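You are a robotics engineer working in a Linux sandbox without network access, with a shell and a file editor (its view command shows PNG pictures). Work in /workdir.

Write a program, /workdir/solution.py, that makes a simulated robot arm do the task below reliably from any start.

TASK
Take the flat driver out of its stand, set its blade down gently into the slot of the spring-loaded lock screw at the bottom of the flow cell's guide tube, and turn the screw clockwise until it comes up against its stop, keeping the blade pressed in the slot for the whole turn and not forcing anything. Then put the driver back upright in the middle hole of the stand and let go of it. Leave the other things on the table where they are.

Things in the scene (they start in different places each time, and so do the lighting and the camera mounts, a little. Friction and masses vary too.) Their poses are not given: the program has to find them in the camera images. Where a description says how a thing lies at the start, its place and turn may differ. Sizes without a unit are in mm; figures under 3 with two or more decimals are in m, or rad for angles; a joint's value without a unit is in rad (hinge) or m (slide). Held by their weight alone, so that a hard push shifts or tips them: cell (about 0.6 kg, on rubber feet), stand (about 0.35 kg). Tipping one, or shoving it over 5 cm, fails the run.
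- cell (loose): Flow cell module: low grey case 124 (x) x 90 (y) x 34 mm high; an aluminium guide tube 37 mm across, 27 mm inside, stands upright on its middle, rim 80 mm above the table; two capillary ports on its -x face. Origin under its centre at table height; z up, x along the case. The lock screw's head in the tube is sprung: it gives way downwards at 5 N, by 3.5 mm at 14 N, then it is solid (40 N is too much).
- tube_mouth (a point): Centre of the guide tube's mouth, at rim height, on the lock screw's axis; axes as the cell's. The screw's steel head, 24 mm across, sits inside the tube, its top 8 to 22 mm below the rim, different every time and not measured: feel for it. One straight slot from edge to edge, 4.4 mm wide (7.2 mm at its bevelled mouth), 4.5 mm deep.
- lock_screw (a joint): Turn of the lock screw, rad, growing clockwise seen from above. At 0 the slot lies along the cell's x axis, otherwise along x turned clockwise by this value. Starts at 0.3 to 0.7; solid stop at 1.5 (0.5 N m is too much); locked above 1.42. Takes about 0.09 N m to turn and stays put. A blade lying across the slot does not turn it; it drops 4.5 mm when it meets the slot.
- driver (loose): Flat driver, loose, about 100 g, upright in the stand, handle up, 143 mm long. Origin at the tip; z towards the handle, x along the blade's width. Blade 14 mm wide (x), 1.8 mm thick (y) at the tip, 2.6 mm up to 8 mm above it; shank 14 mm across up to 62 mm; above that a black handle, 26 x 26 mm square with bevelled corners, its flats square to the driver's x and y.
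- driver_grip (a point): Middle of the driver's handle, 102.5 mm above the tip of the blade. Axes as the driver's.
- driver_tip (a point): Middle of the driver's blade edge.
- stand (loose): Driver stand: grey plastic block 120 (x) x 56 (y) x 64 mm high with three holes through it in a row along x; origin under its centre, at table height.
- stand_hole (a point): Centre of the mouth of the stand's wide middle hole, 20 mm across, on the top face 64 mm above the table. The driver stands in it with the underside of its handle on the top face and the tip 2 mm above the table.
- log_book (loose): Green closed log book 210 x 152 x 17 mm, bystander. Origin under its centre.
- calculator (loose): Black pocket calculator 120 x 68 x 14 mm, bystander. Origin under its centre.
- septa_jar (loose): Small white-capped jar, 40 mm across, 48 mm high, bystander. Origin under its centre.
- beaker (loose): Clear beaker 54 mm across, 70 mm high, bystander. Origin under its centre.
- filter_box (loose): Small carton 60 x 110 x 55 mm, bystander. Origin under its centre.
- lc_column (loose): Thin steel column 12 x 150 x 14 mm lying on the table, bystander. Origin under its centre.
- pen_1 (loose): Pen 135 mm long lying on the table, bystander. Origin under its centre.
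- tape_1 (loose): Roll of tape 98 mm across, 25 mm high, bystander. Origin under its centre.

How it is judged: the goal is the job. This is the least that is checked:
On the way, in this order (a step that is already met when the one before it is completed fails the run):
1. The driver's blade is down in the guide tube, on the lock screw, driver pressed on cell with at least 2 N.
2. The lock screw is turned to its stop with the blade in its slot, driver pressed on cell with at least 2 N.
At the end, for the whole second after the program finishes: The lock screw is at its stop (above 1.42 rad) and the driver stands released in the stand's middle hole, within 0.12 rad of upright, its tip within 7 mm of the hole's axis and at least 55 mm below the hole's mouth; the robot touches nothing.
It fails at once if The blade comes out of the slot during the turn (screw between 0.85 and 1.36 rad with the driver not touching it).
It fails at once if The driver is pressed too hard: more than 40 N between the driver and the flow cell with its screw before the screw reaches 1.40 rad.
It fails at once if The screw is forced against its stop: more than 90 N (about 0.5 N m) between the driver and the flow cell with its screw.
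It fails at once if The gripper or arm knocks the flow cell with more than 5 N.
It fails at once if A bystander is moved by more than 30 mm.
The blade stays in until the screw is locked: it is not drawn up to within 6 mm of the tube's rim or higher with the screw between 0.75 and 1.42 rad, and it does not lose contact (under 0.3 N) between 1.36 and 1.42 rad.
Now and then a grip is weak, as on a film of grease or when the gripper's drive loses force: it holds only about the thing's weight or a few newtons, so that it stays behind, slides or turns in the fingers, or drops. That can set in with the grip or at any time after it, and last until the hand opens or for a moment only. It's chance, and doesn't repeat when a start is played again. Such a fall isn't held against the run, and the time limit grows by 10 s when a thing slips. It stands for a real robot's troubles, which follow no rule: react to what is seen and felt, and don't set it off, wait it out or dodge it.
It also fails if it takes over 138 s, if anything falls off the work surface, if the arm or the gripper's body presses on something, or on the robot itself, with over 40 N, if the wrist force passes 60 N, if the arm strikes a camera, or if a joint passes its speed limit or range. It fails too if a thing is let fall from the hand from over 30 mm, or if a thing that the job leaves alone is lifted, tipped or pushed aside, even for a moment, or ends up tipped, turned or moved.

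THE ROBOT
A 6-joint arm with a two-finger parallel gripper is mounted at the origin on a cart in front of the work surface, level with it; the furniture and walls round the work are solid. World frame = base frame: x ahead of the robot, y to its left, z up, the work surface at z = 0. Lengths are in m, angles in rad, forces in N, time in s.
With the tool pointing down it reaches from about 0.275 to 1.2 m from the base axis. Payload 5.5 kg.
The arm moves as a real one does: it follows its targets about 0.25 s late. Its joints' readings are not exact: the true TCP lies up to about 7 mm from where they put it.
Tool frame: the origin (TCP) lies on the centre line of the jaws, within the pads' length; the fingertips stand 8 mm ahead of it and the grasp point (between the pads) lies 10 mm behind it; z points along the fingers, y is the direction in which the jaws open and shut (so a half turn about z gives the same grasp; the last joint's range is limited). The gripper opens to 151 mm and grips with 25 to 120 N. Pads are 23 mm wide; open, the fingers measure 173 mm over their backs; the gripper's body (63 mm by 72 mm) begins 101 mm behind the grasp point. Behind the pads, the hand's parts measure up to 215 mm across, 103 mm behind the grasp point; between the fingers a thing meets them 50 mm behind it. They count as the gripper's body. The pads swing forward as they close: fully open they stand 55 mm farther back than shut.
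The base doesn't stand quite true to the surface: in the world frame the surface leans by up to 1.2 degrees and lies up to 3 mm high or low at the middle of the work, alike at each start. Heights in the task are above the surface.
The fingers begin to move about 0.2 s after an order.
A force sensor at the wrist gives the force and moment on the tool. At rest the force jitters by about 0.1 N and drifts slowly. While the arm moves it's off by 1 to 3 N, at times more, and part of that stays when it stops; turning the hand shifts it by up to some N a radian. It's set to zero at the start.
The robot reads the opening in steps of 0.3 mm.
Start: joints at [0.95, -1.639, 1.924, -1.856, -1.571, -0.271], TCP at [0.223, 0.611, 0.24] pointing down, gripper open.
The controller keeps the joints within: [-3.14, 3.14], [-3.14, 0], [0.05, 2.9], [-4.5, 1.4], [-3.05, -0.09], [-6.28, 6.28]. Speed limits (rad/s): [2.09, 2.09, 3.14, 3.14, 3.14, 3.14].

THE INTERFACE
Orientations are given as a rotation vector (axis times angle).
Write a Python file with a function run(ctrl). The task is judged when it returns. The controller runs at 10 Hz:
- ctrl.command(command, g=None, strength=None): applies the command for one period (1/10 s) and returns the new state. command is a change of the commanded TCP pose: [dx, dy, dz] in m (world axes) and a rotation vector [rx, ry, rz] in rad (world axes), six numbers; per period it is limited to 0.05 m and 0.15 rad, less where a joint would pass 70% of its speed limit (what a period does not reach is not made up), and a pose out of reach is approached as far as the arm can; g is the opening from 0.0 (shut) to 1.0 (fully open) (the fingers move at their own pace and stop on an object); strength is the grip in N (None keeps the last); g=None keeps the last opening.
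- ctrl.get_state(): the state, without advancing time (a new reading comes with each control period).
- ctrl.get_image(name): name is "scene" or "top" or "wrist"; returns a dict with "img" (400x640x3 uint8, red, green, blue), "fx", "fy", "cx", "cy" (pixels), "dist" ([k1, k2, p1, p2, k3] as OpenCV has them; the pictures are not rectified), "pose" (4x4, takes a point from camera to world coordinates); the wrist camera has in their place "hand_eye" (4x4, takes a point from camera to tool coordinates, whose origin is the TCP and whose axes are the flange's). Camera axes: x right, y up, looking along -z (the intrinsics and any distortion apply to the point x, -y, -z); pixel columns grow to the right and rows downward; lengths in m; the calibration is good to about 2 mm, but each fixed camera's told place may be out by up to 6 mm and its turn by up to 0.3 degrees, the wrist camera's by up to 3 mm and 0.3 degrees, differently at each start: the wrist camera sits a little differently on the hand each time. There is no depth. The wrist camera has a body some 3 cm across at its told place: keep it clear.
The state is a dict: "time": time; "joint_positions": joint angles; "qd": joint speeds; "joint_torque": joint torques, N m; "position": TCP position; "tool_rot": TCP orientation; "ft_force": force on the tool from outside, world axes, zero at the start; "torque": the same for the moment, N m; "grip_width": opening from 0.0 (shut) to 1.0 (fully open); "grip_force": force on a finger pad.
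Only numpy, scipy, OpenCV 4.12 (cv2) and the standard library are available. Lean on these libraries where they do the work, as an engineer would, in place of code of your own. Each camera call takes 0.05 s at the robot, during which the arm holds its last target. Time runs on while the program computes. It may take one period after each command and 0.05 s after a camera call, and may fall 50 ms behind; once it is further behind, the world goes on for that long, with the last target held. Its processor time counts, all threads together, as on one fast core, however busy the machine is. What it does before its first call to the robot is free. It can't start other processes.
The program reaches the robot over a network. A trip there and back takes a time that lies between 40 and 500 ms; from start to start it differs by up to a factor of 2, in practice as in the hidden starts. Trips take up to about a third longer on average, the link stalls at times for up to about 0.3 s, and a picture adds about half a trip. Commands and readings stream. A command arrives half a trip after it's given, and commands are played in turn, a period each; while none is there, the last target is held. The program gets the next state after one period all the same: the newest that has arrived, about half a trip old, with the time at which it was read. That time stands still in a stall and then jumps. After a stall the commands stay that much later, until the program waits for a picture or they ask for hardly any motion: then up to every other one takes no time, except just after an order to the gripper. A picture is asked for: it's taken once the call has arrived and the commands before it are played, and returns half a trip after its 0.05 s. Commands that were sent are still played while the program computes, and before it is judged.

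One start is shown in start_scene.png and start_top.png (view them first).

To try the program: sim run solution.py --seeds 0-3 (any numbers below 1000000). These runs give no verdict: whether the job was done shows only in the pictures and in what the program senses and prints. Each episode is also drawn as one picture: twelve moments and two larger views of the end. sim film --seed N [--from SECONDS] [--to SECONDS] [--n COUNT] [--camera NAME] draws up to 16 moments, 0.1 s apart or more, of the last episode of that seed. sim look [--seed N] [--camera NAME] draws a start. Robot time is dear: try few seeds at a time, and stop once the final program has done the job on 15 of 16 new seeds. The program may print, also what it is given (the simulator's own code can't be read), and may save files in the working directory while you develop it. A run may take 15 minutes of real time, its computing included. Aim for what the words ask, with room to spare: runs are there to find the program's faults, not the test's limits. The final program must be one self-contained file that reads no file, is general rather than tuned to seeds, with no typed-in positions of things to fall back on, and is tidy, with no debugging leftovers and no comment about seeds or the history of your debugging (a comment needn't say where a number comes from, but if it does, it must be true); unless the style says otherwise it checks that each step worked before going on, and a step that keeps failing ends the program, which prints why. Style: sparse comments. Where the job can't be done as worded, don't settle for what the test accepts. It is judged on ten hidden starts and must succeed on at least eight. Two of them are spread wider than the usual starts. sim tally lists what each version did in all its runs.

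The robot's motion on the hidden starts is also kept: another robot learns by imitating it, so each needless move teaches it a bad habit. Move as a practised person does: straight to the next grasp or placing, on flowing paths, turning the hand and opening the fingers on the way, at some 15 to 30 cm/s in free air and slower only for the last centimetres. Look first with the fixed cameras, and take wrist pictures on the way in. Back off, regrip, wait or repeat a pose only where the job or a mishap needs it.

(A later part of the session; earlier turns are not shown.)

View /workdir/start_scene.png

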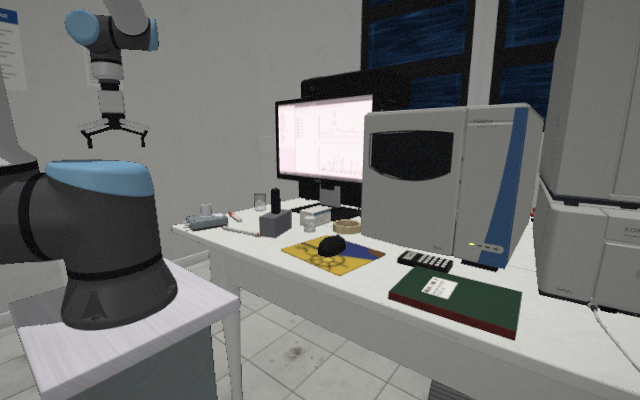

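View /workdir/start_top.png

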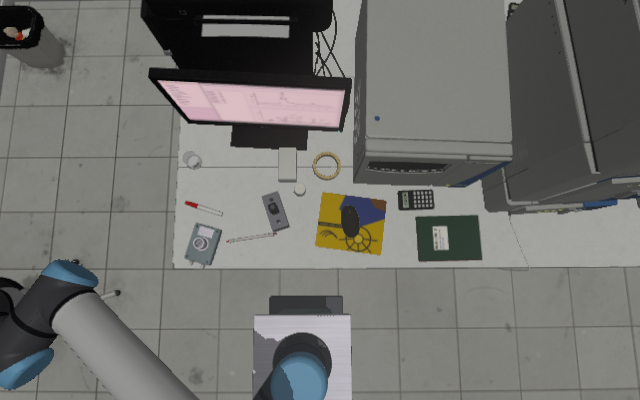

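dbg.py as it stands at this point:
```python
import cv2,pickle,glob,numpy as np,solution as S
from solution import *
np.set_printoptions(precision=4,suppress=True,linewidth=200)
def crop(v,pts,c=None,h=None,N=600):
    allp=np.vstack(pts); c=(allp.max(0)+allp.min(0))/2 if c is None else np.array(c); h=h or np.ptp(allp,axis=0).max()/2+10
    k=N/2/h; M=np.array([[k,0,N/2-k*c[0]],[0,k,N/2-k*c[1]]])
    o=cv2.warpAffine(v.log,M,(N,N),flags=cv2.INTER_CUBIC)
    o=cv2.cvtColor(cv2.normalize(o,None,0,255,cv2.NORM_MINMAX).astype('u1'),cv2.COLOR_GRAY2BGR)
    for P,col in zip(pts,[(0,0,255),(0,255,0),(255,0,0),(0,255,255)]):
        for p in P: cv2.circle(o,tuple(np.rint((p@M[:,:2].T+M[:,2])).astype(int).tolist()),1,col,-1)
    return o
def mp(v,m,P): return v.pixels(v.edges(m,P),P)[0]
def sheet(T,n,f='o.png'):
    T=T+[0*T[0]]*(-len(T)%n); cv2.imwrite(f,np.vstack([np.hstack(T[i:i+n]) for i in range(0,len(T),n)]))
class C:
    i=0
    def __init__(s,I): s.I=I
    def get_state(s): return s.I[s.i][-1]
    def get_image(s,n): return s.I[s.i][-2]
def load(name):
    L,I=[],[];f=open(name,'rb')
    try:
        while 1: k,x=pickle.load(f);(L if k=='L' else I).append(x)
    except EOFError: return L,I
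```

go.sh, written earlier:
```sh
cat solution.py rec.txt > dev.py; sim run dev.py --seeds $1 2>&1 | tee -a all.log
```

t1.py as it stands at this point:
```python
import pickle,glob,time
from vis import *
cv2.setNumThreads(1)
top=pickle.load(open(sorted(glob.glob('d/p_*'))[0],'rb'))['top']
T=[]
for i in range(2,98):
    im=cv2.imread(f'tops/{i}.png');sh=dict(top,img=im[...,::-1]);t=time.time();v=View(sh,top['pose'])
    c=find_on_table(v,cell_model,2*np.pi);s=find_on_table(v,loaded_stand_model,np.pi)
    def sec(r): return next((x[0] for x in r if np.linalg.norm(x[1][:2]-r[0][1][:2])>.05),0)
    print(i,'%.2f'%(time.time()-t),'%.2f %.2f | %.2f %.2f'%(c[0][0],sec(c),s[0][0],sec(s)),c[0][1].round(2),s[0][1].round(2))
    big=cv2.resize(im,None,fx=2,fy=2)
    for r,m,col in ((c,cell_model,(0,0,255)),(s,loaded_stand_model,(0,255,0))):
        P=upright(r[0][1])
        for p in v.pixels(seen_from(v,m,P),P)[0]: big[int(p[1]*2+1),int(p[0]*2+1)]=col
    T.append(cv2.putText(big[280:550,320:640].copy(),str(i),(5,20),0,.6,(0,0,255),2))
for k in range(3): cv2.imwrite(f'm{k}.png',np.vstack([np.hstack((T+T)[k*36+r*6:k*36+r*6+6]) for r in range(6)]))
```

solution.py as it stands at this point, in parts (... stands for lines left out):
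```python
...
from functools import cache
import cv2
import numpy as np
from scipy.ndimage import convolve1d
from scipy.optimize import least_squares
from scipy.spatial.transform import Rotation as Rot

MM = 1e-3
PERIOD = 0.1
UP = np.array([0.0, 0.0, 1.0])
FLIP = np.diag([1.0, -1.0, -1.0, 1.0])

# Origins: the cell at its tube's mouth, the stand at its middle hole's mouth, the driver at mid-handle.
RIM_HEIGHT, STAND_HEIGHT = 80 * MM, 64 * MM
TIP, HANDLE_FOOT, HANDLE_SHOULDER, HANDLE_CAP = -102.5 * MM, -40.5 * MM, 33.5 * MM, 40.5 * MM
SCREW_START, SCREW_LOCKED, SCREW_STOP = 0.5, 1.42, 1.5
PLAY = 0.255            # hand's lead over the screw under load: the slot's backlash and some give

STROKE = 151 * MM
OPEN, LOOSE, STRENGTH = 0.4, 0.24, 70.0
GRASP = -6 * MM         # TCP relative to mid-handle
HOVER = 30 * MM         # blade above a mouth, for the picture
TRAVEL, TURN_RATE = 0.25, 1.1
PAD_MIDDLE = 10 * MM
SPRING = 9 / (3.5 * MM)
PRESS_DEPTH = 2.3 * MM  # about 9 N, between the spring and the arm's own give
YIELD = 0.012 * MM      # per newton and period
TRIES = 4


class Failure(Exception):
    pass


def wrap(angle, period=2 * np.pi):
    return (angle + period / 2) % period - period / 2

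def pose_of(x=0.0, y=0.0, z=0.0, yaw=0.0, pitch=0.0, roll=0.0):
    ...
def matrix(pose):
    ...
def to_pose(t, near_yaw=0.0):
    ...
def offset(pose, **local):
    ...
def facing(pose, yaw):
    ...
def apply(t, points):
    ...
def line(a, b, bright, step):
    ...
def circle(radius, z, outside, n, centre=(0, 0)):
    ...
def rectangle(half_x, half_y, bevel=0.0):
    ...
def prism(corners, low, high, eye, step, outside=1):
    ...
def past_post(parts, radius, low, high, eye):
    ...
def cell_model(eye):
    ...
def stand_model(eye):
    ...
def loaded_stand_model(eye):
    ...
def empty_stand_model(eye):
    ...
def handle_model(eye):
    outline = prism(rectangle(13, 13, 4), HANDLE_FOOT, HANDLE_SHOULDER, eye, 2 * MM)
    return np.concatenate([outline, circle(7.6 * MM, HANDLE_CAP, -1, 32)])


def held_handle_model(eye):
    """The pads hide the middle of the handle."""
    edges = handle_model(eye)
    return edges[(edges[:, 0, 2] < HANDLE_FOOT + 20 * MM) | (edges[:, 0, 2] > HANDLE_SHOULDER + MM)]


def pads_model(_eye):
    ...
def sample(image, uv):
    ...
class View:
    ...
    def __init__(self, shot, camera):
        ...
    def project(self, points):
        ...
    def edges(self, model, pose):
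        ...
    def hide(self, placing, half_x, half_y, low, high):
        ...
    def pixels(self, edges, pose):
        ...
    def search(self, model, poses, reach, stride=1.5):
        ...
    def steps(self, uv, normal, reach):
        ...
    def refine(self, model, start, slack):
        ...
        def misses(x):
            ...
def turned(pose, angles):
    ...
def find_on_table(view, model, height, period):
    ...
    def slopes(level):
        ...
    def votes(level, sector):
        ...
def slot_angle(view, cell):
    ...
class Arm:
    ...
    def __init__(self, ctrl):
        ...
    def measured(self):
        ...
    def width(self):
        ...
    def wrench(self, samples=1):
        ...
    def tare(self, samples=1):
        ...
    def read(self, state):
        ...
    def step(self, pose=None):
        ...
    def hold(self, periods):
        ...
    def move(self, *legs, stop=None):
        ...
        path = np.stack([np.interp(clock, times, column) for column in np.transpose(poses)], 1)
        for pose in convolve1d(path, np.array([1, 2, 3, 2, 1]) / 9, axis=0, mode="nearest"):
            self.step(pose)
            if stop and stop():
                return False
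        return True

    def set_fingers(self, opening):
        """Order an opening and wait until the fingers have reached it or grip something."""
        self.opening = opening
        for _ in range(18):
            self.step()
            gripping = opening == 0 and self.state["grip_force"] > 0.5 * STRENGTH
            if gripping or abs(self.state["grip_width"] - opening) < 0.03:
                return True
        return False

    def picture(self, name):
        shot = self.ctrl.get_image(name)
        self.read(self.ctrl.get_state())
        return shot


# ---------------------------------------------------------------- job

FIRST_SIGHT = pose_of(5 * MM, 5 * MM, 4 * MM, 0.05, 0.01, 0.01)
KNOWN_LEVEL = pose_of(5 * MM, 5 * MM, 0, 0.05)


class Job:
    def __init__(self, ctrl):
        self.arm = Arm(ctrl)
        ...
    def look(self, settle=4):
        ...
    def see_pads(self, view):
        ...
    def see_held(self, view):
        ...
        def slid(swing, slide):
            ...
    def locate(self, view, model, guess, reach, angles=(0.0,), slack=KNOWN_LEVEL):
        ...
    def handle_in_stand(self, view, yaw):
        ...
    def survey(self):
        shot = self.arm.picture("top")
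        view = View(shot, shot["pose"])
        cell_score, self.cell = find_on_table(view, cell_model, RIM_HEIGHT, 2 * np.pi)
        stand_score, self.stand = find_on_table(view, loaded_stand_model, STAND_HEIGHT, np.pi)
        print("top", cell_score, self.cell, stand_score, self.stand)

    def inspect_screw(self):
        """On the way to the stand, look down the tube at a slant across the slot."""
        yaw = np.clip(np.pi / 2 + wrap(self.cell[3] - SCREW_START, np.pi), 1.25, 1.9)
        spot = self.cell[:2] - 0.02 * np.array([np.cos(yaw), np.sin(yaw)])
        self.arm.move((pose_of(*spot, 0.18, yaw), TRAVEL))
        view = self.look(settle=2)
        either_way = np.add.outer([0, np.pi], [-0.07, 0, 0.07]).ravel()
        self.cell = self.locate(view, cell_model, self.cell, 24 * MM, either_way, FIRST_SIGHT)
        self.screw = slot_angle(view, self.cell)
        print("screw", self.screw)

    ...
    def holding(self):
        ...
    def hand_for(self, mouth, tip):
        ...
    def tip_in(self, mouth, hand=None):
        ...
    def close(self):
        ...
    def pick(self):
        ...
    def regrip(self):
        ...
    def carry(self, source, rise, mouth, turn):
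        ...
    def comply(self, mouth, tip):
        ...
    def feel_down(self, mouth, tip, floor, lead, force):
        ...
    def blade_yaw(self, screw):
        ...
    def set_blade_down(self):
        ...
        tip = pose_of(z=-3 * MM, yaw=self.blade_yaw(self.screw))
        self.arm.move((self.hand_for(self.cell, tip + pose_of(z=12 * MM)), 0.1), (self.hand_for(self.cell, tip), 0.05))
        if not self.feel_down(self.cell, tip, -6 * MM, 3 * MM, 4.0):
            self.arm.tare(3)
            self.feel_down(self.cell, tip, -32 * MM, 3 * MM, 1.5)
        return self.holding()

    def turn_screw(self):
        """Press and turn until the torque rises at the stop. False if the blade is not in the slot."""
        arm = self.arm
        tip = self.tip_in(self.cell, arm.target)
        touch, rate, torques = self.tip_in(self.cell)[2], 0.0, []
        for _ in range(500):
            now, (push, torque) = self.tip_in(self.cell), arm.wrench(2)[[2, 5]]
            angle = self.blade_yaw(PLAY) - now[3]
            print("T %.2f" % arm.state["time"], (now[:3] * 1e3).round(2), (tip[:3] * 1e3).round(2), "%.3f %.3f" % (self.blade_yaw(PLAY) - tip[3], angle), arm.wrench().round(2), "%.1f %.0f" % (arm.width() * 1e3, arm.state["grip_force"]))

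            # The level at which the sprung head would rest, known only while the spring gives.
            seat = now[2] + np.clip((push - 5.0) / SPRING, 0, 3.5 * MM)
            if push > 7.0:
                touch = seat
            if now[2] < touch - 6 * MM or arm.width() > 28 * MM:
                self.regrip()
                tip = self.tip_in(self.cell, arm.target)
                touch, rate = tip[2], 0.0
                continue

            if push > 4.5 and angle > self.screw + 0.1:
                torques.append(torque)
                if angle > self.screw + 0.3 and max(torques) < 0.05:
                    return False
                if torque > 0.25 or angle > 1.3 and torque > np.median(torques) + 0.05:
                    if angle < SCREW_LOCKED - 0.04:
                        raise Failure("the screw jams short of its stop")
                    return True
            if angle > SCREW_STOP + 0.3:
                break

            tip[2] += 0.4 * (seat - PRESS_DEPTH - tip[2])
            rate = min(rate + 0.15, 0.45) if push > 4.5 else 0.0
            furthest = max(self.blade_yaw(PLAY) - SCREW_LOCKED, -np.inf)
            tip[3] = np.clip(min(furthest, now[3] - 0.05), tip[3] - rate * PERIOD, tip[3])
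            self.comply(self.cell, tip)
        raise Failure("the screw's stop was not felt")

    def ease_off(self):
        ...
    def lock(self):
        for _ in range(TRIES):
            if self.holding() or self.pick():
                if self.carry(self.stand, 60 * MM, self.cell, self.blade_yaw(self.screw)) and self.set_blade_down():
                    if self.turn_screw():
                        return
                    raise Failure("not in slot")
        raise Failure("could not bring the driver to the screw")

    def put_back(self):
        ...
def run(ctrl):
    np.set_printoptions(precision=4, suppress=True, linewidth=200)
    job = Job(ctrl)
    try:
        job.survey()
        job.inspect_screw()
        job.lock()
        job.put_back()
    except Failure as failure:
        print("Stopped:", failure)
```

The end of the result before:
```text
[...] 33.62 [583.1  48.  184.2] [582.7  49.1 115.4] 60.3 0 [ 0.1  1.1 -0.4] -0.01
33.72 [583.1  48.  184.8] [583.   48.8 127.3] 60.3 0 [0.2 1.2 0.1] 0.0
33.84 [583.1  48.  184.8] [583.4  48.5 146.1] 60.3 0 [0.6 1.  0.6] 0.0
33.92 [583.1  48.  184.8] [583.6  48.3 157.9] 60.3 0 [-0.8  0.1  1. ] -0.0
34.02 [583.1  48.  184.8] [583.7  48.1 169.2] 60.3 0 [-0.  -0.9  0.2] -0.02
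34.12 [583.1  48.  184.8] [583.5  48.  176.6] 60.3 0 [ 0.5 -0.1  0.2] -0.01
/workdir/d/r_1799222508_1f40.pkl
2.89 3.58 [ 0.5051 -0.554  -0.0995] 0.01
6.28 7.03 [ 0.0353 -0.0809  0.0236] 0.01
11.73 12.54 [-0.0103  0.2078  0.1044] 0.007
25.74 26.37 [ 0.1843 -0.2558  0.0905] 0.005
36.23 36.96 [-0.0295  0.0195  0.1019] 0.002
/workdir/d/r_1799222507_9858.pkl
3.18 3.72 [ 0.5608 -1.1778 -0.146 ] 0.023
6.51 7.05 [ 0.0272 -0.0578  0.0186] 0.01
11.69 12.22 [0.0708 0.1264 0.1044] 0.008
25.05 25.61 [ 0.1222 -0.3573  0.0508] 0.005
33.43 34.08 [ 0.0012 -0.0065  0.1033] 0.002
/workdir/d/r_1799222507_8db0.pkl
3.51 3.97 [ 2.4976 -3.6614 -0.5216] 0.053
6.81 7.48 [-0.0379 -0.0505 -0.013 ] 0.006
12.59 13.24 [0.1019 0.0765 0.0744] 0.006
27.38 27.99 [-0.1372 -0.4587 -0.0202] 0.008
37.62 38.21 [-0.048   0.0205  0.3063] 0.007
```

```bash
cd /workdir; cat > t8.py <<'E'
from dbg import *
import re,io,contextlib
D=[]
for f in re.findall(r'rec (\S+)',open('last.log').read()):
    L,I=load(f);c=C(I);j=Job(c)
    with contextlib.redirect_stdout(io.StringIO()):
        c.i=2;v=j.look(0);c.i=5;v2=j.look(0)
    cam=matrix(j.camera_shift)@FLIP@I[3][1]['hand_eye']
    D.append((View(I[3][1],cam),View(I[4][1],cam),View(I[5][1],cam)))
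for cz in (37.5,38.5,39.5,40.5):
  for cr in (7.6,7.9):
    def hm(eye): return np.concatenate([prism(rectangle(13, 13, 4), HANDLE_FOOT, HANDLE_SHOULDER, eye, 2 * MM), circle(cr * MM, cz*MM, -1, 32)])
    def hh(eye):
        e=hm(eye);return e[(e[:,0,2]<HANDLE_FOOT+.02)|(e[:,0,2]>HANDLE_SHOULDER+MM)]
    R=[];Q=[]
    for a,b,c in D:
        q,p=a.refine(hh,a.search(hh,[pose_of(z=.006)],.002,1)[1],pose_of(.001,.001,.006,0,.03));R.append([q,*p])
        q,p=c.refine(hm,c.search(hm,[pose_of(z=-.079)],.003,1)[1],pose_of(.005,.005,.01,.1,.1));Q.append([q,*p])
    print(cz,cr,np.mean(R,0),np.std(R,0)[[1,3,5]],np.mean(Q,0))
T=[]
for a,b,c in D:
    q,p=a.refine(held_handle_model,a.search(held_handle_model,[pose_of(z=.006)],.002,1)[1],pose_of(.001,.001,.006,0,.03));T.append(crop(a,[mp(a,held_handle_model,p)],N=480))
for a,b,c in D:
    q,p=c.refine(handle_model,c.search(handle_model,[pose_of(z=-.079)],.003,1)[1],pose_of(.005,.005,.01,.1,.1));T.append(crop(c,[mp(c,handle_model,p)],N=480))
sheet(T,4)
E
python3 t8.py
```

View /workdir/o.png

```text
37.5 7.6 [ 0.7344 -0.0014 -0.0005  0.0059  0.     -0.0081  0.    ] [0.0004 0.0005 0.0008] [ 0.9286 -0.002  -0.0012 -0.0804 -0.0395 -0.0089  0.    ]
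37.5 7.9 [ 0.6992 -0.0017 -0.0007  0.0052  0.     -0.0093  0.    ] [0.0005 0.0005 0.0017] [ 0.8705 -0.0018 -0.0011 -0.0801 -0.0345 -0.0034  0.    ]
38.5 7.6 [ 0.7305 -0.001  -0.0004  0.0061  0.     -0.0002  0.    ] [0.0005 0.0004 0.0008] [ 0.9576 -0.0018 -0.0011 -0.0803 -0.0355 -0.004   0.    ]
38.5 7.9 [ 0.6758 -0.0011 -0.0006  0.0056  0.      0.0003  0.    ] [0.0006 0.0003 0.0031] [ 0.8996 -0.0017 -0.0011 -0.08   -0.0316 -0.0007  0.    ]
39.5 7.6 [ 0.707  -0.0006 -0.0002  0.0063  0.      0.0075  0.    ] [0.0006 0.0009 0.003 ] [ 0.9732 -0.0016 -0.0011 -0.0799 -0.03   -0.0009  0.    ]
39.5 7.9 [ 0.6367 -0.0005 -0.0005  0.0063  0.      0.0103  0.    ] [0.0007 0.0005 0.0037] [ 0.9174 -0.0017 -0.0011 -0.0802 -0.031  -0.0006  0.    ]
40.5 7.6 [ 0.6875 -0.0005 -0.0002  0.0059  0.      0.0133  0.    ] [0.0005 0.0005 0.0021] [ 0.9665 -0.0014 -0.001  -0.0793 -0.0247  0.003   0.    ]
40.5 7.9 [ 0.5859 -0.0001 -0.0005  0.0067  0.      0.0173  0.    ] [0.0005 0.0004 0.0042] [ 0.9018 -0.0017 -0.0011 -0.0802 -0.0303 -0.0002  0.    ]
```

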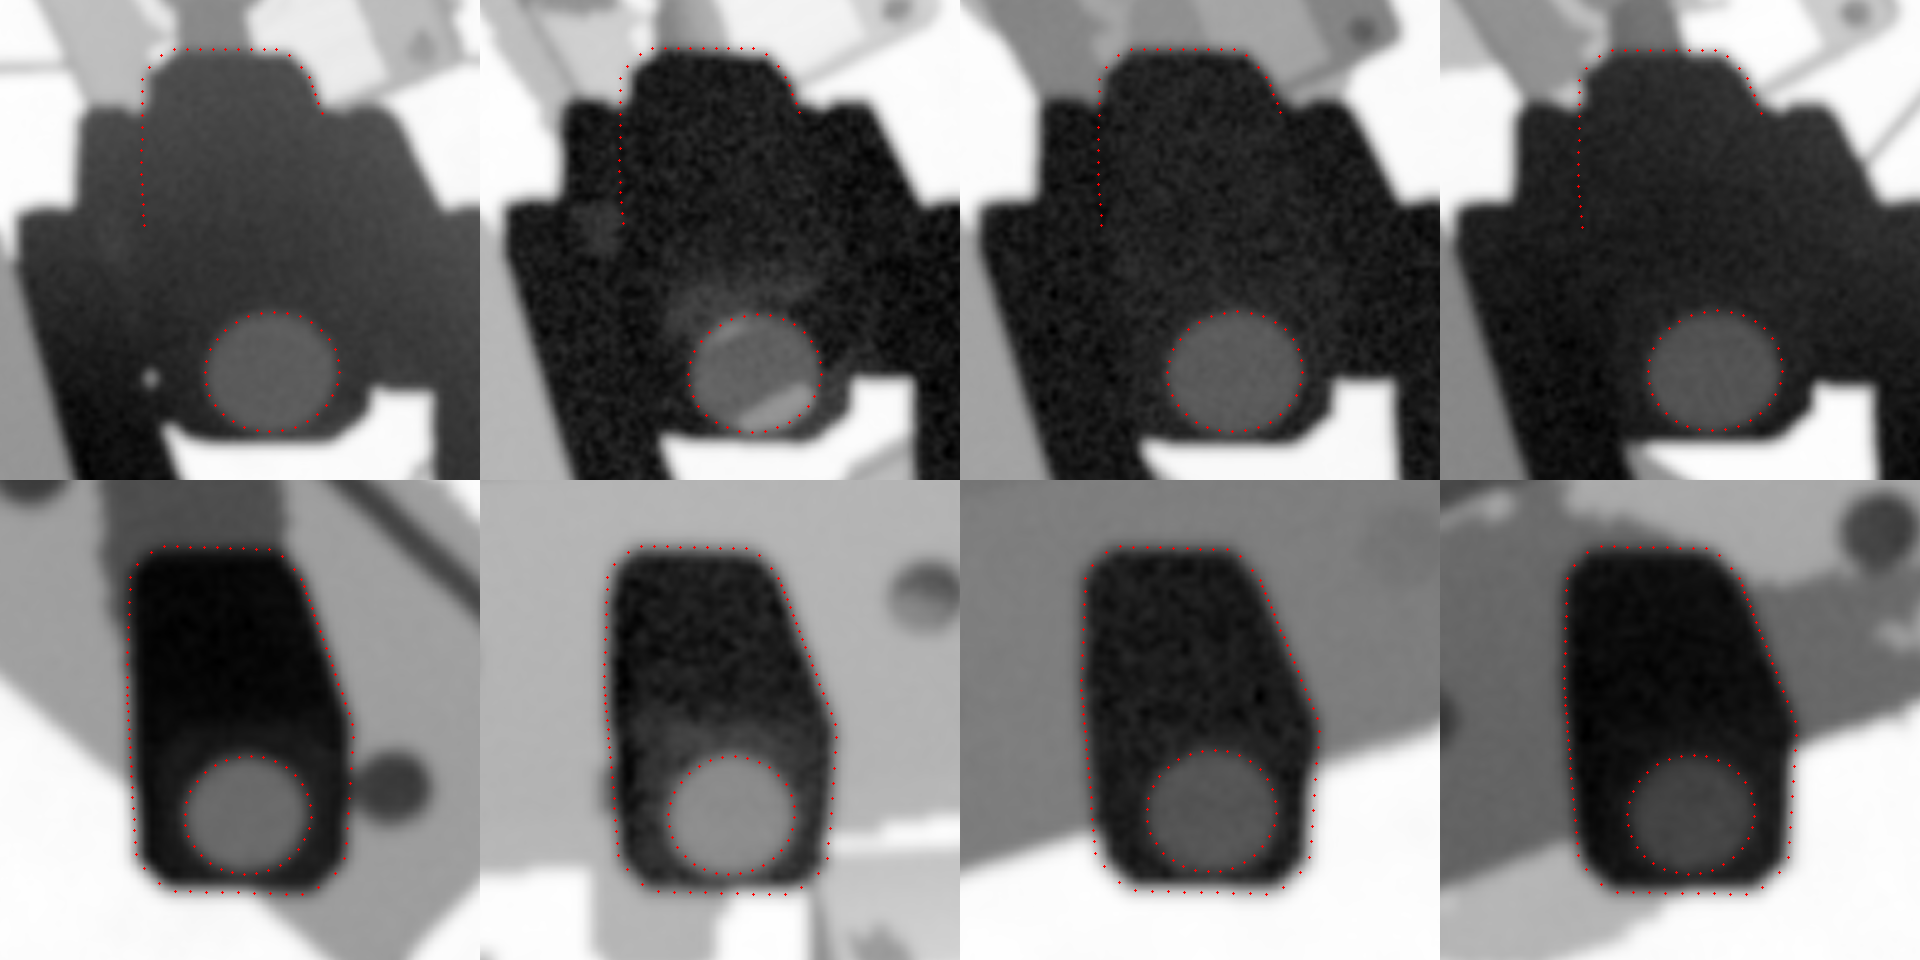

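```bash
cd /workdir; python3 - <<'E'
s=open('solution.py').read()
def rep(a,b):
    global s
    assert a in s,a
    s=s.replace(a,b)
a=s.index("# Origins:");b=s.index("class Failure")
s=s[:a]+'''# Origins: the cell at its tube's mouth, the stand at its middle hole's mouth, the driver at mid-handle.
RIM_HEIGHT, STAND_HEIGHT = 80 * MM, 64 * MM
TIP, HANDLE_FOOT, HANDLE_SHOULDER, HANDLE_CAP = -102.5 * MM, -40.5 * MM, 33.5 * MM, 39.3 * MM
SCREW_START, SCREW_LOCKED, SCREW_STOP = 0.5, 1.42, 1.5
SPRING_PRELOAD, SPRING_RATE, SPRING_TRAVEL = 5.0, 9.0 / (3.5 * MM), 3.5 * MM
PLAY = 0.255                # the hand's lead over the screw under load: backlash in the slot and some give

STROKE, PAD_MIDDLE = 151 * MM, 10 * MM
OPEN, LOOSE, SHUT, STRENGTH = 0.4, 0.24, 0.0, 70.0
GRASP = -6 * MM             # TCP along the driver
HOVER = 30 * MM             # blade above a mouth when the picture is taken
TRAVEL, TURN_RATE, SCREW_RATE = 0.25, 1.1, 0.45
PRESS_DEPTH = 2.3 * MM      # about 9 N, between the spring and the arm's own give
YIELD = 0.018 * MM          # sideways, per newton and period
TRIES = 4


'''+s[b:]
rep("circle(7.6","circle(7.5")
rep("+ 20 * MM) | (edges[:, 0, 2] > HANDLE_SHOULDER + MM)]","+ 10 * MM) | (edges[:, 0, 2] > HANDLE_SHOULDER + MM)]")
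a=s.index("    def set_fingers");b=s.index("    def picture")
s=s[:a]+'''    def wait_for(self, condition):
        for _ in range(18):
            self.step()
            if condition():
                return True
        return False

    def release(self, opening):
        self.opening = opening
        if not self.wait_for(lambda: self.state["grip_width"] > LOOSE - 0.02):
            raise Failure("the fingers do not open")

    def grip(self):
        """Shut the fingers. A grip that does not come up to force is taken anew."""
        for _ in range(TRIES):
            self.opening = SHUT
            if self.wait_for(lambda: self.state["grip_force"] > STRENGTH / 2 or self.width() < 15 * MM):
                return
            self.release(OPEN)
        raise Failure("the gripper does not come up to force")

'''+s[b:]
a=s.index("FIRST_SIGHT =")
s=s[:a]+'''FIRST_SIGHT = pose_of(5 * MM, 5 * MM, 8 * MM, 0.05, 0.03, 0.03)
KNOWN_LEVEL = pose_of(5 * MM, 5 * MM, 0, 0.05)


class Job:
    def __init__(self, ctrl):
        self.arm = Arm(ctrl)
        self.camera_shift = pose_of()
        self.cell = self.stand = self.screw = None
        self.held = None        # the driver in the hand frame
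        self.regrips = 0

    # ---- seeing

    def look(self, settle=6):
        """A wrist picture as a view in the world. It also shows how the camera, or a held driver, sits on the hand."""
        self.arm.hold(settle)
        shot = self.arm.picture("wrist")
        told, hand = FLIP @ shot["hand_eye"], self.arm.measured()
        if self.held is None and abs(self.arm.state["grip_width"] - OPEN) < 0.004:
            self.see_pads(View(shot, told))
        camera = matrix(self.camera_shift) @ told
        view = View(shot, hand @ camera)
        if self.holding():
            self.see_held(View(shot, camera))
            view.hide(hand, 15, 45, -9 * MM, 60 * MM)
            view.hide(hand @ matrix(self.held), 15, 15, HANDLE_FOOT, HANDLE_CAP)
            view.hide(hand @ matrix(self.held), 8, 7, TIP, HANDLE_FOOT)
        return view

    def see_pads(self, view):
        _, pads = view.search(pads_model, [pose_of()], 6 * MM, 1.0)
        found, pads = view.refine(pads_model, pads, pose_of(5 * MM, 5 * MM, 3 * MM))
        if found > 0.7:
            self.camera_shift = -pads

    def see_held(self, view):
        """Between flat pads the driver can only slide and swing."""
        score, held = view.search(held_handle_model, [self.held], 1.5 * MM, 1.0)
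        if score < 0.55:
            poses = [offset(pose_of(z=PAD_MIDDLE, pitch=swing), z=slide)
                     for swing in np.arange(-6, 7) * 0.05 for slide in np.arange(-51, 16, 3) * MM]
            _, held = view.search(held_handle_model, [self.held, *poses], 1.5 * MM, 1.0)
        found, self.held = view.refine(held_handle_model, held, pose_of(1 * MM, 1 * MM, 6 * MM, 0, 0.03))
        if found < 0.45:
            raise Failure("cannot make out how the driver sits in the fingers")

    def locate(self, name, view, model, guess, reach, angles=(0.0,), slack=KNOWN_LEVEL):
        _, pose = view.search(model, turned(guess, angles), reach)
        found, pose = view.refine(model, pose, slack)
        if found < 0.3:
            raise Failure(f"the wrist camera does not show the {name} where it should be")
        return pose

    def driver_in_stand(self, view, yaw):
        """The pose of the driver seated in the middle hole, turned within an eighth of a turn from yaw."""
        seated = offset(facing(self.stand, yaw), z=-HANDLE_FOOT)
        _, handle = view.search(handle_model, turned(seated, np.arange(-7, 8) * 0.1), 5 * MM, 1.0)
        found, handle = view.refine(handle_model, handle, pose_of(5 * MM, 5 * MM, 0, 0.2))
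        if found < 0.5:
            raise Failure("the driver is not standing in the middle hole")
        return handle

    def survey(self):
        shot = self.arm.picture("top")
        view = View(shot, shot["pose"])
        cell_score, self.cell = find_on_table(view, cell_model, RIM_HEIGHT, 2 * np.pi)
        stand_score, self.stand = find_on_table(view, loaded_stand_model, STAND_HEIGHT, np.pi)
        if cell_score < 0.33 or stand_score < 0.45:
            raise Failure("the top camera does not show both the cell and the stand")

    def inspect_screw(self):
        """On the way to the stand, look down the tube at a slant across the slot."""
        yaw = np.clip(np.pi / 2 + wrap(self.cell[3] - SCREW_START, np.pi), 1.25, 1.9)
        spot = self.cell[:2] - 0.02 * np.array([np.cos(yaw), np.sin(yaw)])
        self.arm.move((pose_of(*spot, self.cell[2] + 0.1, yaw), TRAVEL))
        view = self.look(settle=3)
        either_way = np.add.outer([0, np.pi], [-0.07, 0, 0.07]).ravel()
        self.cell = self.locate("cell", view, cell_model, self.cell, 24 * MM, either_way, FIRST_SIGHT)
        self.screw = slot_angle(view, self.cell)
        self.stand[3:] = facing(self.cell, self.stand[3])[3:]       # both lean with the table

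    # ---- the driver in the hand

    def holding(self):
        return self.held is not None and self.arm.width() > 15 * MM

    def hand_for(self, mouth, tip):
        """The hand pose that puts the driver's tip at a pose given in a mouth's frame."""
        hand = matrix(mouth) @ matrix(tip) @ matrix(pose_of(z=-TIP)) @ np.linalg.inv(matrix(self.held))
        return to_pose(hand, mouth[3] + tip[3])

    def tip_in(self, mouth, hand=None):
        """The driver's tip in a mouth's frame, for a hand pose or else as measured."""
        hand = self.arm.measured() if hand is None else matrix(hand)
        tip = np.linalg.inv(matrix(mouth)) @ hand @ matrix(self.held) @ matrix(pose_of(z=TIP))
        return to_pose(tip, self.arm.target[3] - mouth[3])

    def grip(self):
        self.arm.grip()
        self.held = pose_of(z=-GRASP)
        return self.holding()

    def pick(self):
        yaw = np.pi + wrap(self.stand[3], np.pi)
        self.held, self.arm.opening = None, OPEN
        self.arm.move((pose_of(*self.stand[:2], self.stand[2] + 0.12, yaw), TRAVEL))
        view = self.look()
        self.stand = self.locate("stand", view, stand_model, self.stand, 24 * MM, [-0.07, 0, 0.07], FIRST_SIGHT)
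        grip = offset(self.driver_in_stand(view, yaw), z=GRASP)
        self.arm.move((offset(grip, z=50 * MM), 0.15), (offset(grip, z=15 * MM), 0.15), (grip, 0.08))
        self.arm.hold(1)
        return self.grip()

    def regrip(self):
        """Take a fresh grip at mid-handle while the driver stands on the screw between the loosened pads."""
        self.regrips += 1
        if self.regrips > TRIES:
            raise Failure("the driver keeps slipping in the fingers")
        print("The driver slips in the fingers: gripping it anew.")
        self.look(settle=1)
        driver = to_pose(self.arm.measured() @ matrix(self.held), self.arm.target[3])
        self.arm.release(LOOSE if self.regrips == 1 else OPEN)
        self.arm.move((offset(driver, z=GRASP), 0.05))
        self.arm.hold(1)
        if not self.grip():
            raise Failure("the driver fell out of the fingers in the tube")
        self.look(settle=0)

    def carry(self, source, rise, mouth, yaw):
        """Lift the tip straight up to rise above one mouth and bring it over another. False if the driver is lost."""
        clear = self.tip_in(source, self.arm.target)
        clear[2] = rise
        return self.arm.move((self.hand_for(source, clear), 0.15),
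                             (self.hand_for(mouth, pose_of(z=HOVER, yaw=yaw)), TRAVEL), stop=lambda: not self.holding())

    # ---- contact

    def lower(self, mouth, tip):
        """Come straight down to a tip pose, slowly for the last centimetre."""
        self.arm.move((self.hand_for(mouth, tip + pose_of(z=10 * MM)), 0.1), (self.hand_for(mouth, tip), 0.05))

    def comply(self, mouth, tip):
        """Command the tip for a period, giving way to sideways forces."""
        tip[:2] += YIELD * (self.arm.wrench(2)[:3] @ matrix(mouth)[:3, :3])[:2]
        self.arm.step(self.hand_for(mouth, tip))

    def feel_down(self, mouth, tip, floor, lead, force):
        """Lower the tip until it meets the force (True) or reaches floor. The command is never more than
        lead ahead of the last reading, which bounds the push however late the readings come."""
        for _ in range(150):
            z = self.tip_in(mouth)[2]
            if self.arm.wrench(2)[2] > force:
                return True
            if z < floor or not self.holding():
                break
            tip[2] = np.clip(z - lead, tip[2] - 1 * MM, tip[2])
            self.comply(mouth, tip)
        return False

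    def blade_yaw(self, screw):
        """The yaw in the cell's frame that lines the blade up with the slot, with the camera on the robot's side."""
        return np.pi * np.round(1 - self.cell[3] / np.pi) - screw

    def set_blade_down(self):
        """From above the tube down to a first touch of the screw. False if the blade does not get into the tube."""
        view = self.look()
        if not self.holding():
            return False
        self.arm.tare()
        self.cell = self.locate("cell", view, cell_model, self.cell, 10 * MM)
        tip = pose_of(z=-3 * MM, yaw=self.blade_yaw(self.screw))
        self.lower(self.cell, tip)
        if self.feel_down(self.cell, tip, -4 * MM, 3 * MM, 5.0):
            return False
        self.arm.tare(3)
        self.feel_down(self.cell, tip, -30 * MM, 3 * MM, 1.5)
        return self.holding()

    def turn_screw(self):
        """Press, and turn until the torque rises at the stop. False if the blade is not in the slot."""
        arm = self.arm
        tip = self.tip_in(self.cell, arm.target)
        touch, rate, torques = self.tip_in(self.cell)[2], 0.0, []
        zero = self.blade_yaw(PLAY)
        for _ in range(500):
            now, wrench = self.tip_in(self.cell), arm.wrench(2)
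            angle, push, torque = zero - now[3], wrench[2], wrench[5]
            pressed = push > 4.5

            # The hand sinking on past the head's rest level, or the pads prised apart, means a weak grip.
            rest = now[2] + np.clip((push - SPRING_PRELOAD) / SPRING_RATE, 0, SPRING_TRAVEL)
            if push > 7.0:
                touch = rest
            if now[2] < touch - 7 * MM or arm.width() > 28 * MM:
                self.regrip()
                tip = self.tip_in(self.cell, arm.target)
                touch, rate = tip[2], 0.0
                continue

            if pressed and angle > self.screw + 0.05:
                torques.append(torque)
                if angle > self.screw + 0.25 and max(torques) < 0.05:
                    return False
                if angle > SCREW_STOP - 0.03 and torque > np.clip(np.median(torques[-25:]), 0.09, 0.15) + 0.05:
                    return True
            if torque > 0.3:
                if angle < SCREW_LOCKED:
                    raise Failure("the screw jams short of its stop")
                return True
            if angle > SCREW_STOP + 0.3:
                break

            # Turn only while pressing, more slowly while off centre, and near the stop just ahead of the readings.
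            allowed = SCREW_RATE * np.interp(np.hypot(*wrench[:2]), [4.0, 7.0], [1.0, 0.3])
            rate = min(rate + 0.15, allowed) if pressed else 0.0
            goal = min(zero - SCREW_STOP + 0.02, now[3] - 0.05)
            tip[3] = np.clip(goal, tip[3] - rate * PERIOD, tip[3])
            tip[2] += 0.4 * (rest - PRESS_DEPTH - tip[2])
            self.comply(self.cell, tip)
        raise Failure("the screw's stop was not felt")

    def ease_off(self):
        """Take the blade off the slot's flanks, so that it comes out without dragging the cell up."""
        tip = self.tip_in(self.cell, self.arm.target)
        tip[3] = self.tip_in(self.cell)[3] + PLAY
        self.arm.move((self.hand_for(self.cell, tip), 0.1))

    # ---- steps

    def lock_screw(self):
        for _ in range(TRIES):
            if self.holding():
                source, rise = self.cell, HOVER
            elif self.pick():
                source, rise = self.stand, 55 * MM
            else:
                continue
            if self.carry(source, rise, self.cell, self.blade_yaw(self.screw)) and self.set_blade_down():
                locked = self.turn_screw()
                self.ease_off()
                if locked:
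                    return
            print("The blade did not reach the slot: trying again." if self.holding() else "The driver got away.")
        raise Failure("could not bring the blade into the slot")

    def seat_driver(self, yaw):
        """From above the stand down until the handle rests on it. False if the tip misses the hole."""
        view = self.look()
        if not self.holding():
            return True
        self.arm.tare()
        self.stand = self.locate("stand", view, empty_stand_model, self.stand, 8 * MM)
        tip = pose_of(z=1 * MM, yaw=yaw)
        self.lower(self.stand, tip)
        if self.feel_down(self.stand, tip, -1 * MM, 3 * MM, 4.0):
            return False
        seat = TIP - HANDLE_FOOT
        tip[2] = seat + 3 * MM
        self.lower(self.stand, tip)
        if self.feel_down(self.stand, tip, seat - 6 * MM, 1.8 * MM, 2.5):
            tip[2] = self.tip_in(self.stand)[2]
            self.arm.step(self.hand_for(self.stand, tip))
        return True

    def put_back(self):
        source, rise = self.cell, 40 * MM
        yaw = self.arm.target[3] - self.stand[3]
        for _ in range(TRIES):
            if not self.carry(source, rise, self.stand, yaw):
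                raise Failure("the driver fell out of the fingers on the way to the stand")
            if self.seat_driver(yaw):
                break
            source, rise = self.stand, HOVER
        else:
            raise Failure("the driver does not go into the stand's hole")
        self.arm.release(OPEN)
        self.held = None
        self.arm.move((offset(self.arm.target, z=85 * MM), 0.2))
        self.driver_in_stand(self.look(settle=4), self.arm.target[3])


def run(ctrl):
    job = Job(ctrl)
    try:
        job.survey()
        job.inspect_screw()
        job.lock_screw()
        job.put_back()
    except Failure as failure:
        print(f"Stopped: {failure}.")
    else:
        print("The screw is at its stop and the driver is back in its stand.")
'''
open('solution.py','w').write(s)
E
cat > rec.txt <<'E'


np.set_printoptions(precision=4, suppress=True, linewidth=200)
def _trace():
    def wrapm(cls,name,show):
        f=getattr(cls,name)
        def g(self,*a,**k):
            r=f(self,*a,**k); show(self,a,r); return r
        setattr(cls,name,g)
    last=[0]
    def sr(s,a,r): last[0]=r[0]
    wrapm(View,'search',sr)
    wrapm(View,'refine',lambda s,a,r:print('  %s %.2f %.2f'%(a[0].__name__,last[0],r[0]),r[1]))
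    wrapm(Job,'inspect_screw',lambda s,a,r:print('  screw %.2f'%s.screw))
    T=[]
    def c(s,a,r):
        if a[0] is s.cell:
            n=s.tip_in(s.cell); w=s.arm.wrench(2); T.append([s.arm.state['time'],*n[:3]*1e3,s.blade_yaw(PLAY)-n[3],np.hypot(*w[:2]),w[2],w[5],s.arm.width()*1e3,s.arm.state['grip_force']])
    wrapm(Job,'comply',c)
    def t(s,a,r):
        A=np.array(T); T.clear(); e=A[(A[:,7]>.07)]; k=A[A[:,4]>s.screw+.1]
        print('  TURN',r,'end',A[-1].round(2),'lat %.1f'%A[:,5].max(),'engaged at %.2f'%(e[0,4] if len(e) else -1),'push %.1f..%.1f'%(k[:,6].min(),A[:,6].max()) if len(k) else '','drag %.2f'%np.median(k[:,7]),'minF %.0f'%A[:,9].min())
    wrapm(Job,'turn_screw',t)
    wrapm(Job,'seat_driver',lambda s,a,r:print('  seat',r,(s.tip_in(s.stand)[:3]*1e3+[0,0,62]).round(1)))
_trace()
_run = run
def run(ctrl):
    import pickle, traceback, time, os
    name='/workdir/d/r_%d_%s.pkl'%(time.time(),os.urandom(2).hex()); print('rec',name); f=open(name,'wb',0)
    class R:
        def get_state(s): return ctrl.get_state()
        def command(s,c,g=None,strength=None):
            st=ctrl.command(c,g,strength); f.write(pickle.dumps(('L',(st,np.array(c),g)))); return st
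        def get_image(s,n):
            im=ctrl.get_image(n); f.write(pickle.dumps(('I',(n,im,ctrl.get_state())))); return im
    try: _run(R())
    except Exception: print(traceback.format_exc())
E
cat > t1.py <<'E'
from dbg import *
top=pickle.load(open(sorted(glob.glob('d/p_*'))[0],'rb'))['top'];R=[]
for i in range(2,98):
    v=View(dict(top,img=cv2.imread(f'tops/{i}.png')[...,::-1]),top['pose'])
    a,c=find_on_table(v,cell_model,.08,2*np.pi);b,s=find_on_table(v,loaded_stand_model,.064,np.pi)
    R.append([a,*c[:2],wrap(c[3]),b,*s[:2],wrap(s[3],np.pi)])
print(np.percentile(R,[0,2,50,98,100],axis=0))
E
python3 t1.py; bash go.sh 20,25,30,44,70,95 > last.log; cat last.log
```

```text
[[ 0.4404  0.3861  0.144  -3.1416  0.7107  0.396  -0.0079 -0.4291]
 [ 0.4544  0.4072  0.1478 -3.0696  0.7152  0.3981 -0.0004 -0.3491]
 [ 0.5473  0.497   0.274  -0.0945  0.8168  0.46    0.078   0.    ]
 [ 0.6649  0.6122  0.3664  2.9751  0.8713  0.5904  0.1453  0.3491]
 [ 0.7056  0.618   0.3879  3.0616  0.8733  0.596   0.1561  0.3491]]
seed 20: ran (39.81 s, 0.56 s of it while the program computed)
  peaks (forces smoothed over 0.04 s; joint_speed as a share of its limit): {'wrist_N': 26.86, 'joint_speed': 0.43}
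  printed:
    rec /workdir/d/r_1799222808_c398.pkl
      pads_model 0.86 0.89 [-0.0024 -0.0002  0.0014  0.      0.      0.    ]
      cell_model 0.59 0.77 [0.5433 0.2459 0.0818 0.1795 0.0009 0.0255]
      screw 0.56
      pads_model 0.87 0.96 [-0.0023 -0.0001  0.0018  0.      0.      0.    ]
      stand_model 0.68 0.82 [ 0.421   0.0663  0.0654  2.9463  0.0022 -0.0199]
      handle_model 0.75 0.98 [ 0.4217  0.0658  0.1059  3.0374  0.0046 -0.0195]
      held_handle_model 0.74 0.86 [-0.0007 -0.0003  0.0061  0.      0.0024  0.    ]
      cell_model 0.61 0.70 [0.5408 0.2501 0.0818 0.1746 0.0009 0.0255]
      TURN True end [ 25.28   0.2   -0.76 -21.31   1.53   1.21   9.19   0.18  24.03  71.13] lat 2.4 engaged at 0.57 push 8.6..9.9 drag 0.12 minF 70
      held_handle_model 0.71 0.79 [-0.0008 -0.0004  0.006   0.     -0.0002  0.    ]
      empty_stand_model 0.76 0.93 [ 0.421   0.0667  0.0654  2.9436  0.0022 -0.0199]
      seat True [-0.3  0.6  0.5]
      pads_model 0.88 0.96 [-0.0023 -0.0001  0.002   0.      0.      0.    ]
      handle_model 0.81 0.99 [ 0.4205  0.0657  0.1059  1.764  -0.0173 -0.01  ]
    The screw is at its stop and the driver is back in its stand.
seed 25: ran (35.03 s, 0.46 s of it while the program computed)
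  peaks (forces smoothed over 0.04 s; joint_speed as a share of its limit): {'wrist_N': 19.2, 'joint_speed': 0.4}
  printed:
    rec /workdir/d/r_1799222808_8c7a.pkl
      pads_model 0.91 0.93 [-0.0031  0.0021  0.0017  0.      0.      0.    ]
      cell_model 0.59 0.79 [0.5166 0.2494 0.0814 6.1577 0.0167 0.0217]
      screw 0.30
      pads_model 0.90 0.96 [-0.0032  0.0021  0.0017  0.      0.      0.    ]
      stand_model 0.42 0.64 [ 0.4126  0.1139  0.0665  2.9497  0.0064 -0.0139]
      handle_model 0.86 0.96 [ 0.4142  0.113   0.107   3.1232  0.0093 -0.0122]
      held_handle_model 0.72 0.83 [-0.0012 -0.0007  0.005   0.     -0.0067  0.    ]
      cell_model 0.62 0.74 [0.515  0.2515 0.0814 6.1548 0.0167 0.0217]
      TURN True end [ 22.22  -0.01  -0.14 -21.24   1.54   0.18   8.73   0.15  24.03  70.86] lat 3.5 engaged at 0.25 push 8.4..10.2 drag 0.10 minF 70
      held_handle_model 0.73 0.81 [-0.0013 -0.0006  0.0046  0.     -0.0078  0.    ]
      empty_stand_model 0.69 0.85 [ 0.4141  0.1156  0.0665  2.9513  0.0064 -0.0139]
      seat True [-0.2 -0.1 -0.7]
      pads_model 0.91 0.93 [-0.0032  0.0021  0.0015  0.      0.      0.    ]
      handle_model 0.85 0.99 [ 0.4134  0.1153  0.107   1.4852 -0.0132 -0.0077]
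    The screw is at its stop and the driver is back in its stand.
seed 30: ran (40.02 s, 0.46 s of it while the program computed)
  peaks (forces smoothed over 0.04 s; joint_speed as a share of its limit): {'wrist_N': 18.6, 'joint_speed': 0.42}
  printed:
    rec /workdir/d/r_1799222810_8ea1.pkl
      pads_model 0.92 0.95 [-0.0035  0.0002  0.0005  0.      0.      0.    ]
      cell_model 0.50 0.68 [ 0.5457  0.2409  0.0822  6.0675 -0.0001  0.0296]
      screw 0.36
      pads_model 0.92 0.88 [-0.0035  0.0002  0.0003  0.      0.      0.    ]
      stand_model 0.53 0.72 [ 0.5101  0.0088  0.0627  0.2826 -0.0139  0.0217]
      handle_model 0.86 0.91 [ 0.5116  0.0089  0.1032  3.2201  0.0114 -0.0231]
      held_handle_model 0.73 0.90 [-0.0011 -0.0006  0.0065  0.     -0.0045  0.    ]
      cell_model 0.61 0.72 [ 0.5435  0.2417  0.0822  6.0593 -0.0001  0.0296]
      TURN True end [ 25.8    1.65   0.92 -23.14   1.53   1.     9.16   0.15  24.03  71.09] lat 2.8 engaged at 0.32 push 7.9..9.6 drag 0.09 minF 70
      held_handle_model 0.66 0.67 [-0.0019 -0.0006  0.0051  0.     -0.0175  0.    ]
      empty_stand_model 0.71 0.87 [ 0.5114  0.0105  0.0627  0.2801 -0.0139  0.0217]
      seat True [ 0.5 -0.2 -0.3]
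      pads_model 0.91 0.91 [-0.0034  0.0001  0.0004  0.      0.      0.    ]
      handle_model 0.83 0.79 [ 0.5111  0.0101  0.1032  1.4428 -0.0252 -0.0053]
    The screw is at its stop and the driver is back in its stand.
seed 44: ran (35.93 s, 0.46 s of it while the program computed)
  peaks (forces smoothed over 0.04 s; joint_speed as a share of its limit): {'wrist_N': 23.77, 'joint_speed': 0.38}
  printed:
    rec /workdir/d/r_1799222809_a6b4.pkl
      pads_model 0.90 0.91 [-0.0027  0.0017  0.0034  0.      0.      0.    ]
      cell_model 0.62 0.76 [0.4738 0.2811 0.0822 0.1169 0.0068 0.0179]
      screw 0.30
      pads_model 0.90 0.93 [-0.0025  0.0018  0.0036  0.      0.      0.    ]
      stand_model 0.66 0.92 [ 0.4287  0.1722  0.0675  0.1419 -0.0139  0.0264]
      handle_model 0.86 0.98 [ 0.4296  0.1716  0.1079  3.0646  0.0093 -0.0284]
      held_handle_model 0.74 0.90 [-0.0004 -0.0004  0.0058  0.     -0.0015  0.    ]
      cell_model 0.66 0.69 [0.4737 0.2826 0.0822 0.1164 0.0068 0.0179]
      TURN True end [ 23.27   0.23  -0.88 -20.28   1.52   1.67   9.62   0.19  24.03  71.04] lat 3.1 engaged at 0.34 push 8.6..9.9 drag 0.13 minF 70
      held_handle_model 0.66 0.81 [-0.0001 -0.0003  0.0065  0.      0.0014  0.    ]
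      empty_stand_model 0.77 0.94 [ 0.4292  0.1717  0.0675  0.1398 -0.0139  0.0264]
      seat True [0.4 0.  1. ]
      pads_model 0.91 0.89 [-0.0027  0.0018  0.0036  0.      0.      0.    ]
      handle_model 0.86 0.88 [ 0.429   0.1716  0.1079  1.7423 -0.0261 -0.0145]
    The screw is at its stop and the driver is back in its stand.
seed 70: ran (36.73 s, 0.69 s of it while the program computed)
  peaks (forces smoothed over 0.04 s; joint_speed as a share of its limit): {'wrist_N': 17.74, 'joint_speed': 0.43}
  printed:
    rec /workdir/d/r_1799222891_65f5.pkl
      pads_model 0.86 0.89 [-0.0023  0.0024  0.0013  0.      0.      0.    ]
      cell_model 0.58 0.81 [0.6235 0.2888 0.0831 0.409  0.0024 0.0161]
      screw 0.58
      pads_model 0.85 0.82 [-0.0025  0.0023  0.0008  0.      0.      0.    ]
      stand_model 0.61 0.88 [ 0.4166  0.1057  0.0678  2.9486  0.008  -0.0148]
      handle_model 0.78 1.00 [ 0.4179  0.1047  0.1083  2.666   0.0035 -0.0165]
      held_handle_model 0.69 0.86 [-0.0003 -0.0002  0.0058  0.     -0.005   0.    ]
      cell_model 0.67 0.67 [0.6217 0.2905 0.0831 0.4    0.0024 0.0161]
      TURN True end [ 22.74  -0.2   -0.67 -15.94   1.53   0.65   9.1    0.16  24.03  70.93] lat 4.1 engaged at 0.56 push 8.5..9.8 drag 0.11 minF 70
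      held_handle_model 0.71 0.88 [-0.0005 -0.0001  0.0055  0.     -0.0069  0.    ]
      empty_stand_model 0.72 0.91 [ 0.4163  0.1067  0.0678  2.9494  0.008  -0.0148]
      seat True [-0.7  0.2  0.2]
      pads_model 0.87 0.91 [-0.0024  0.0025  0.0013  0.      0.      0.    ]
      handle_model 0.80 1.00 [ 0.4165  0.1056  0.1083  1.9864 -0.0073 -0.0152]
    The screw is at its stop and the driver is back in its stand.
seed 95: ran (34.21 s, 0.51 s of it while the program computed)
  peaks (forces smoothed over 0.04 s; joint_speed as a share of its limit): {'wrist_N': 17.07, 'joint_speed': 0.44}
  printed:
    rec /workdir/d/r_1799222900_1f0f.pkl
      pads_model 0.87 0.86 [-0.0028  0.0025  0.0002  0.      0.      0.    ]
      cell_model 0.48 0.66 [ 0.5006  0.295   0.0866  0.2075 -0.0005  0.0105]
      screw 0.64
      pads_model 0.88 0.86 [-0.0027  0.0025  0.0004  0.      0.      0.    ]
      stand_model 0.70 0.95 [ 0.455   0.0507  0.0654  0.0406 -0.0084  0.0155]
      handle_model 0.75 0.95 [ 0.4559  0.0503  0.1059  2.9401  0.0045 -0.0171]
      held_handle_model 0.63 0.86 [-0.0003 -0.0002  0.0064  0.     -0.0018  0.    ]
      cell_model 0.58 0.64 [ 0.4989  0.2956  0.0866  0.2003 -0.0005  0.0105]
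      TURN True end [ 21.42   0.19  -0.2  -14.67   1.55   0.07   9.41   0.16  24.03  71.05] lat 3.0 engaged at 0.57 push 8.3..10.1 drag 0.10 minF 70
      held_handle_model 0.63 0.78 [-0.     -0.0002  0.007   0.     -0.0021  0.    ]
      empty_stand_model 0.71 0.89 [ 0.4552  0.0515  0.0654  0.0393 -0.0084  0.0155]
      seat True [ 0.3 -0.1  1.5]
      pads_model 0.88 0.95 [-0.0026  0.0026  0.0007  0.      0.      0.    ]
      handle_model 0.76 0.96 [ 0.4549  0.0505  0.1059  1.8006 -0.0137 -0.0111]
    The screw is at its stop and the driver is back in its stand.
seed 20 drawn, picture: /workdir/pics/film_15_20.png
seed 25 drawn, picture: /workdir/pics/film_15_25.png
seed 30 drawn, picture: /workdir/pics/film_15_30.png
seed 44 drawn, picture: /workdir/pics/film_15_44.png
seed 70 drawn, picture: /workdir/pics/film_15_70.png
seed 95 drawn, picture: /workdir/pics/film_15_95.png
6 run
```

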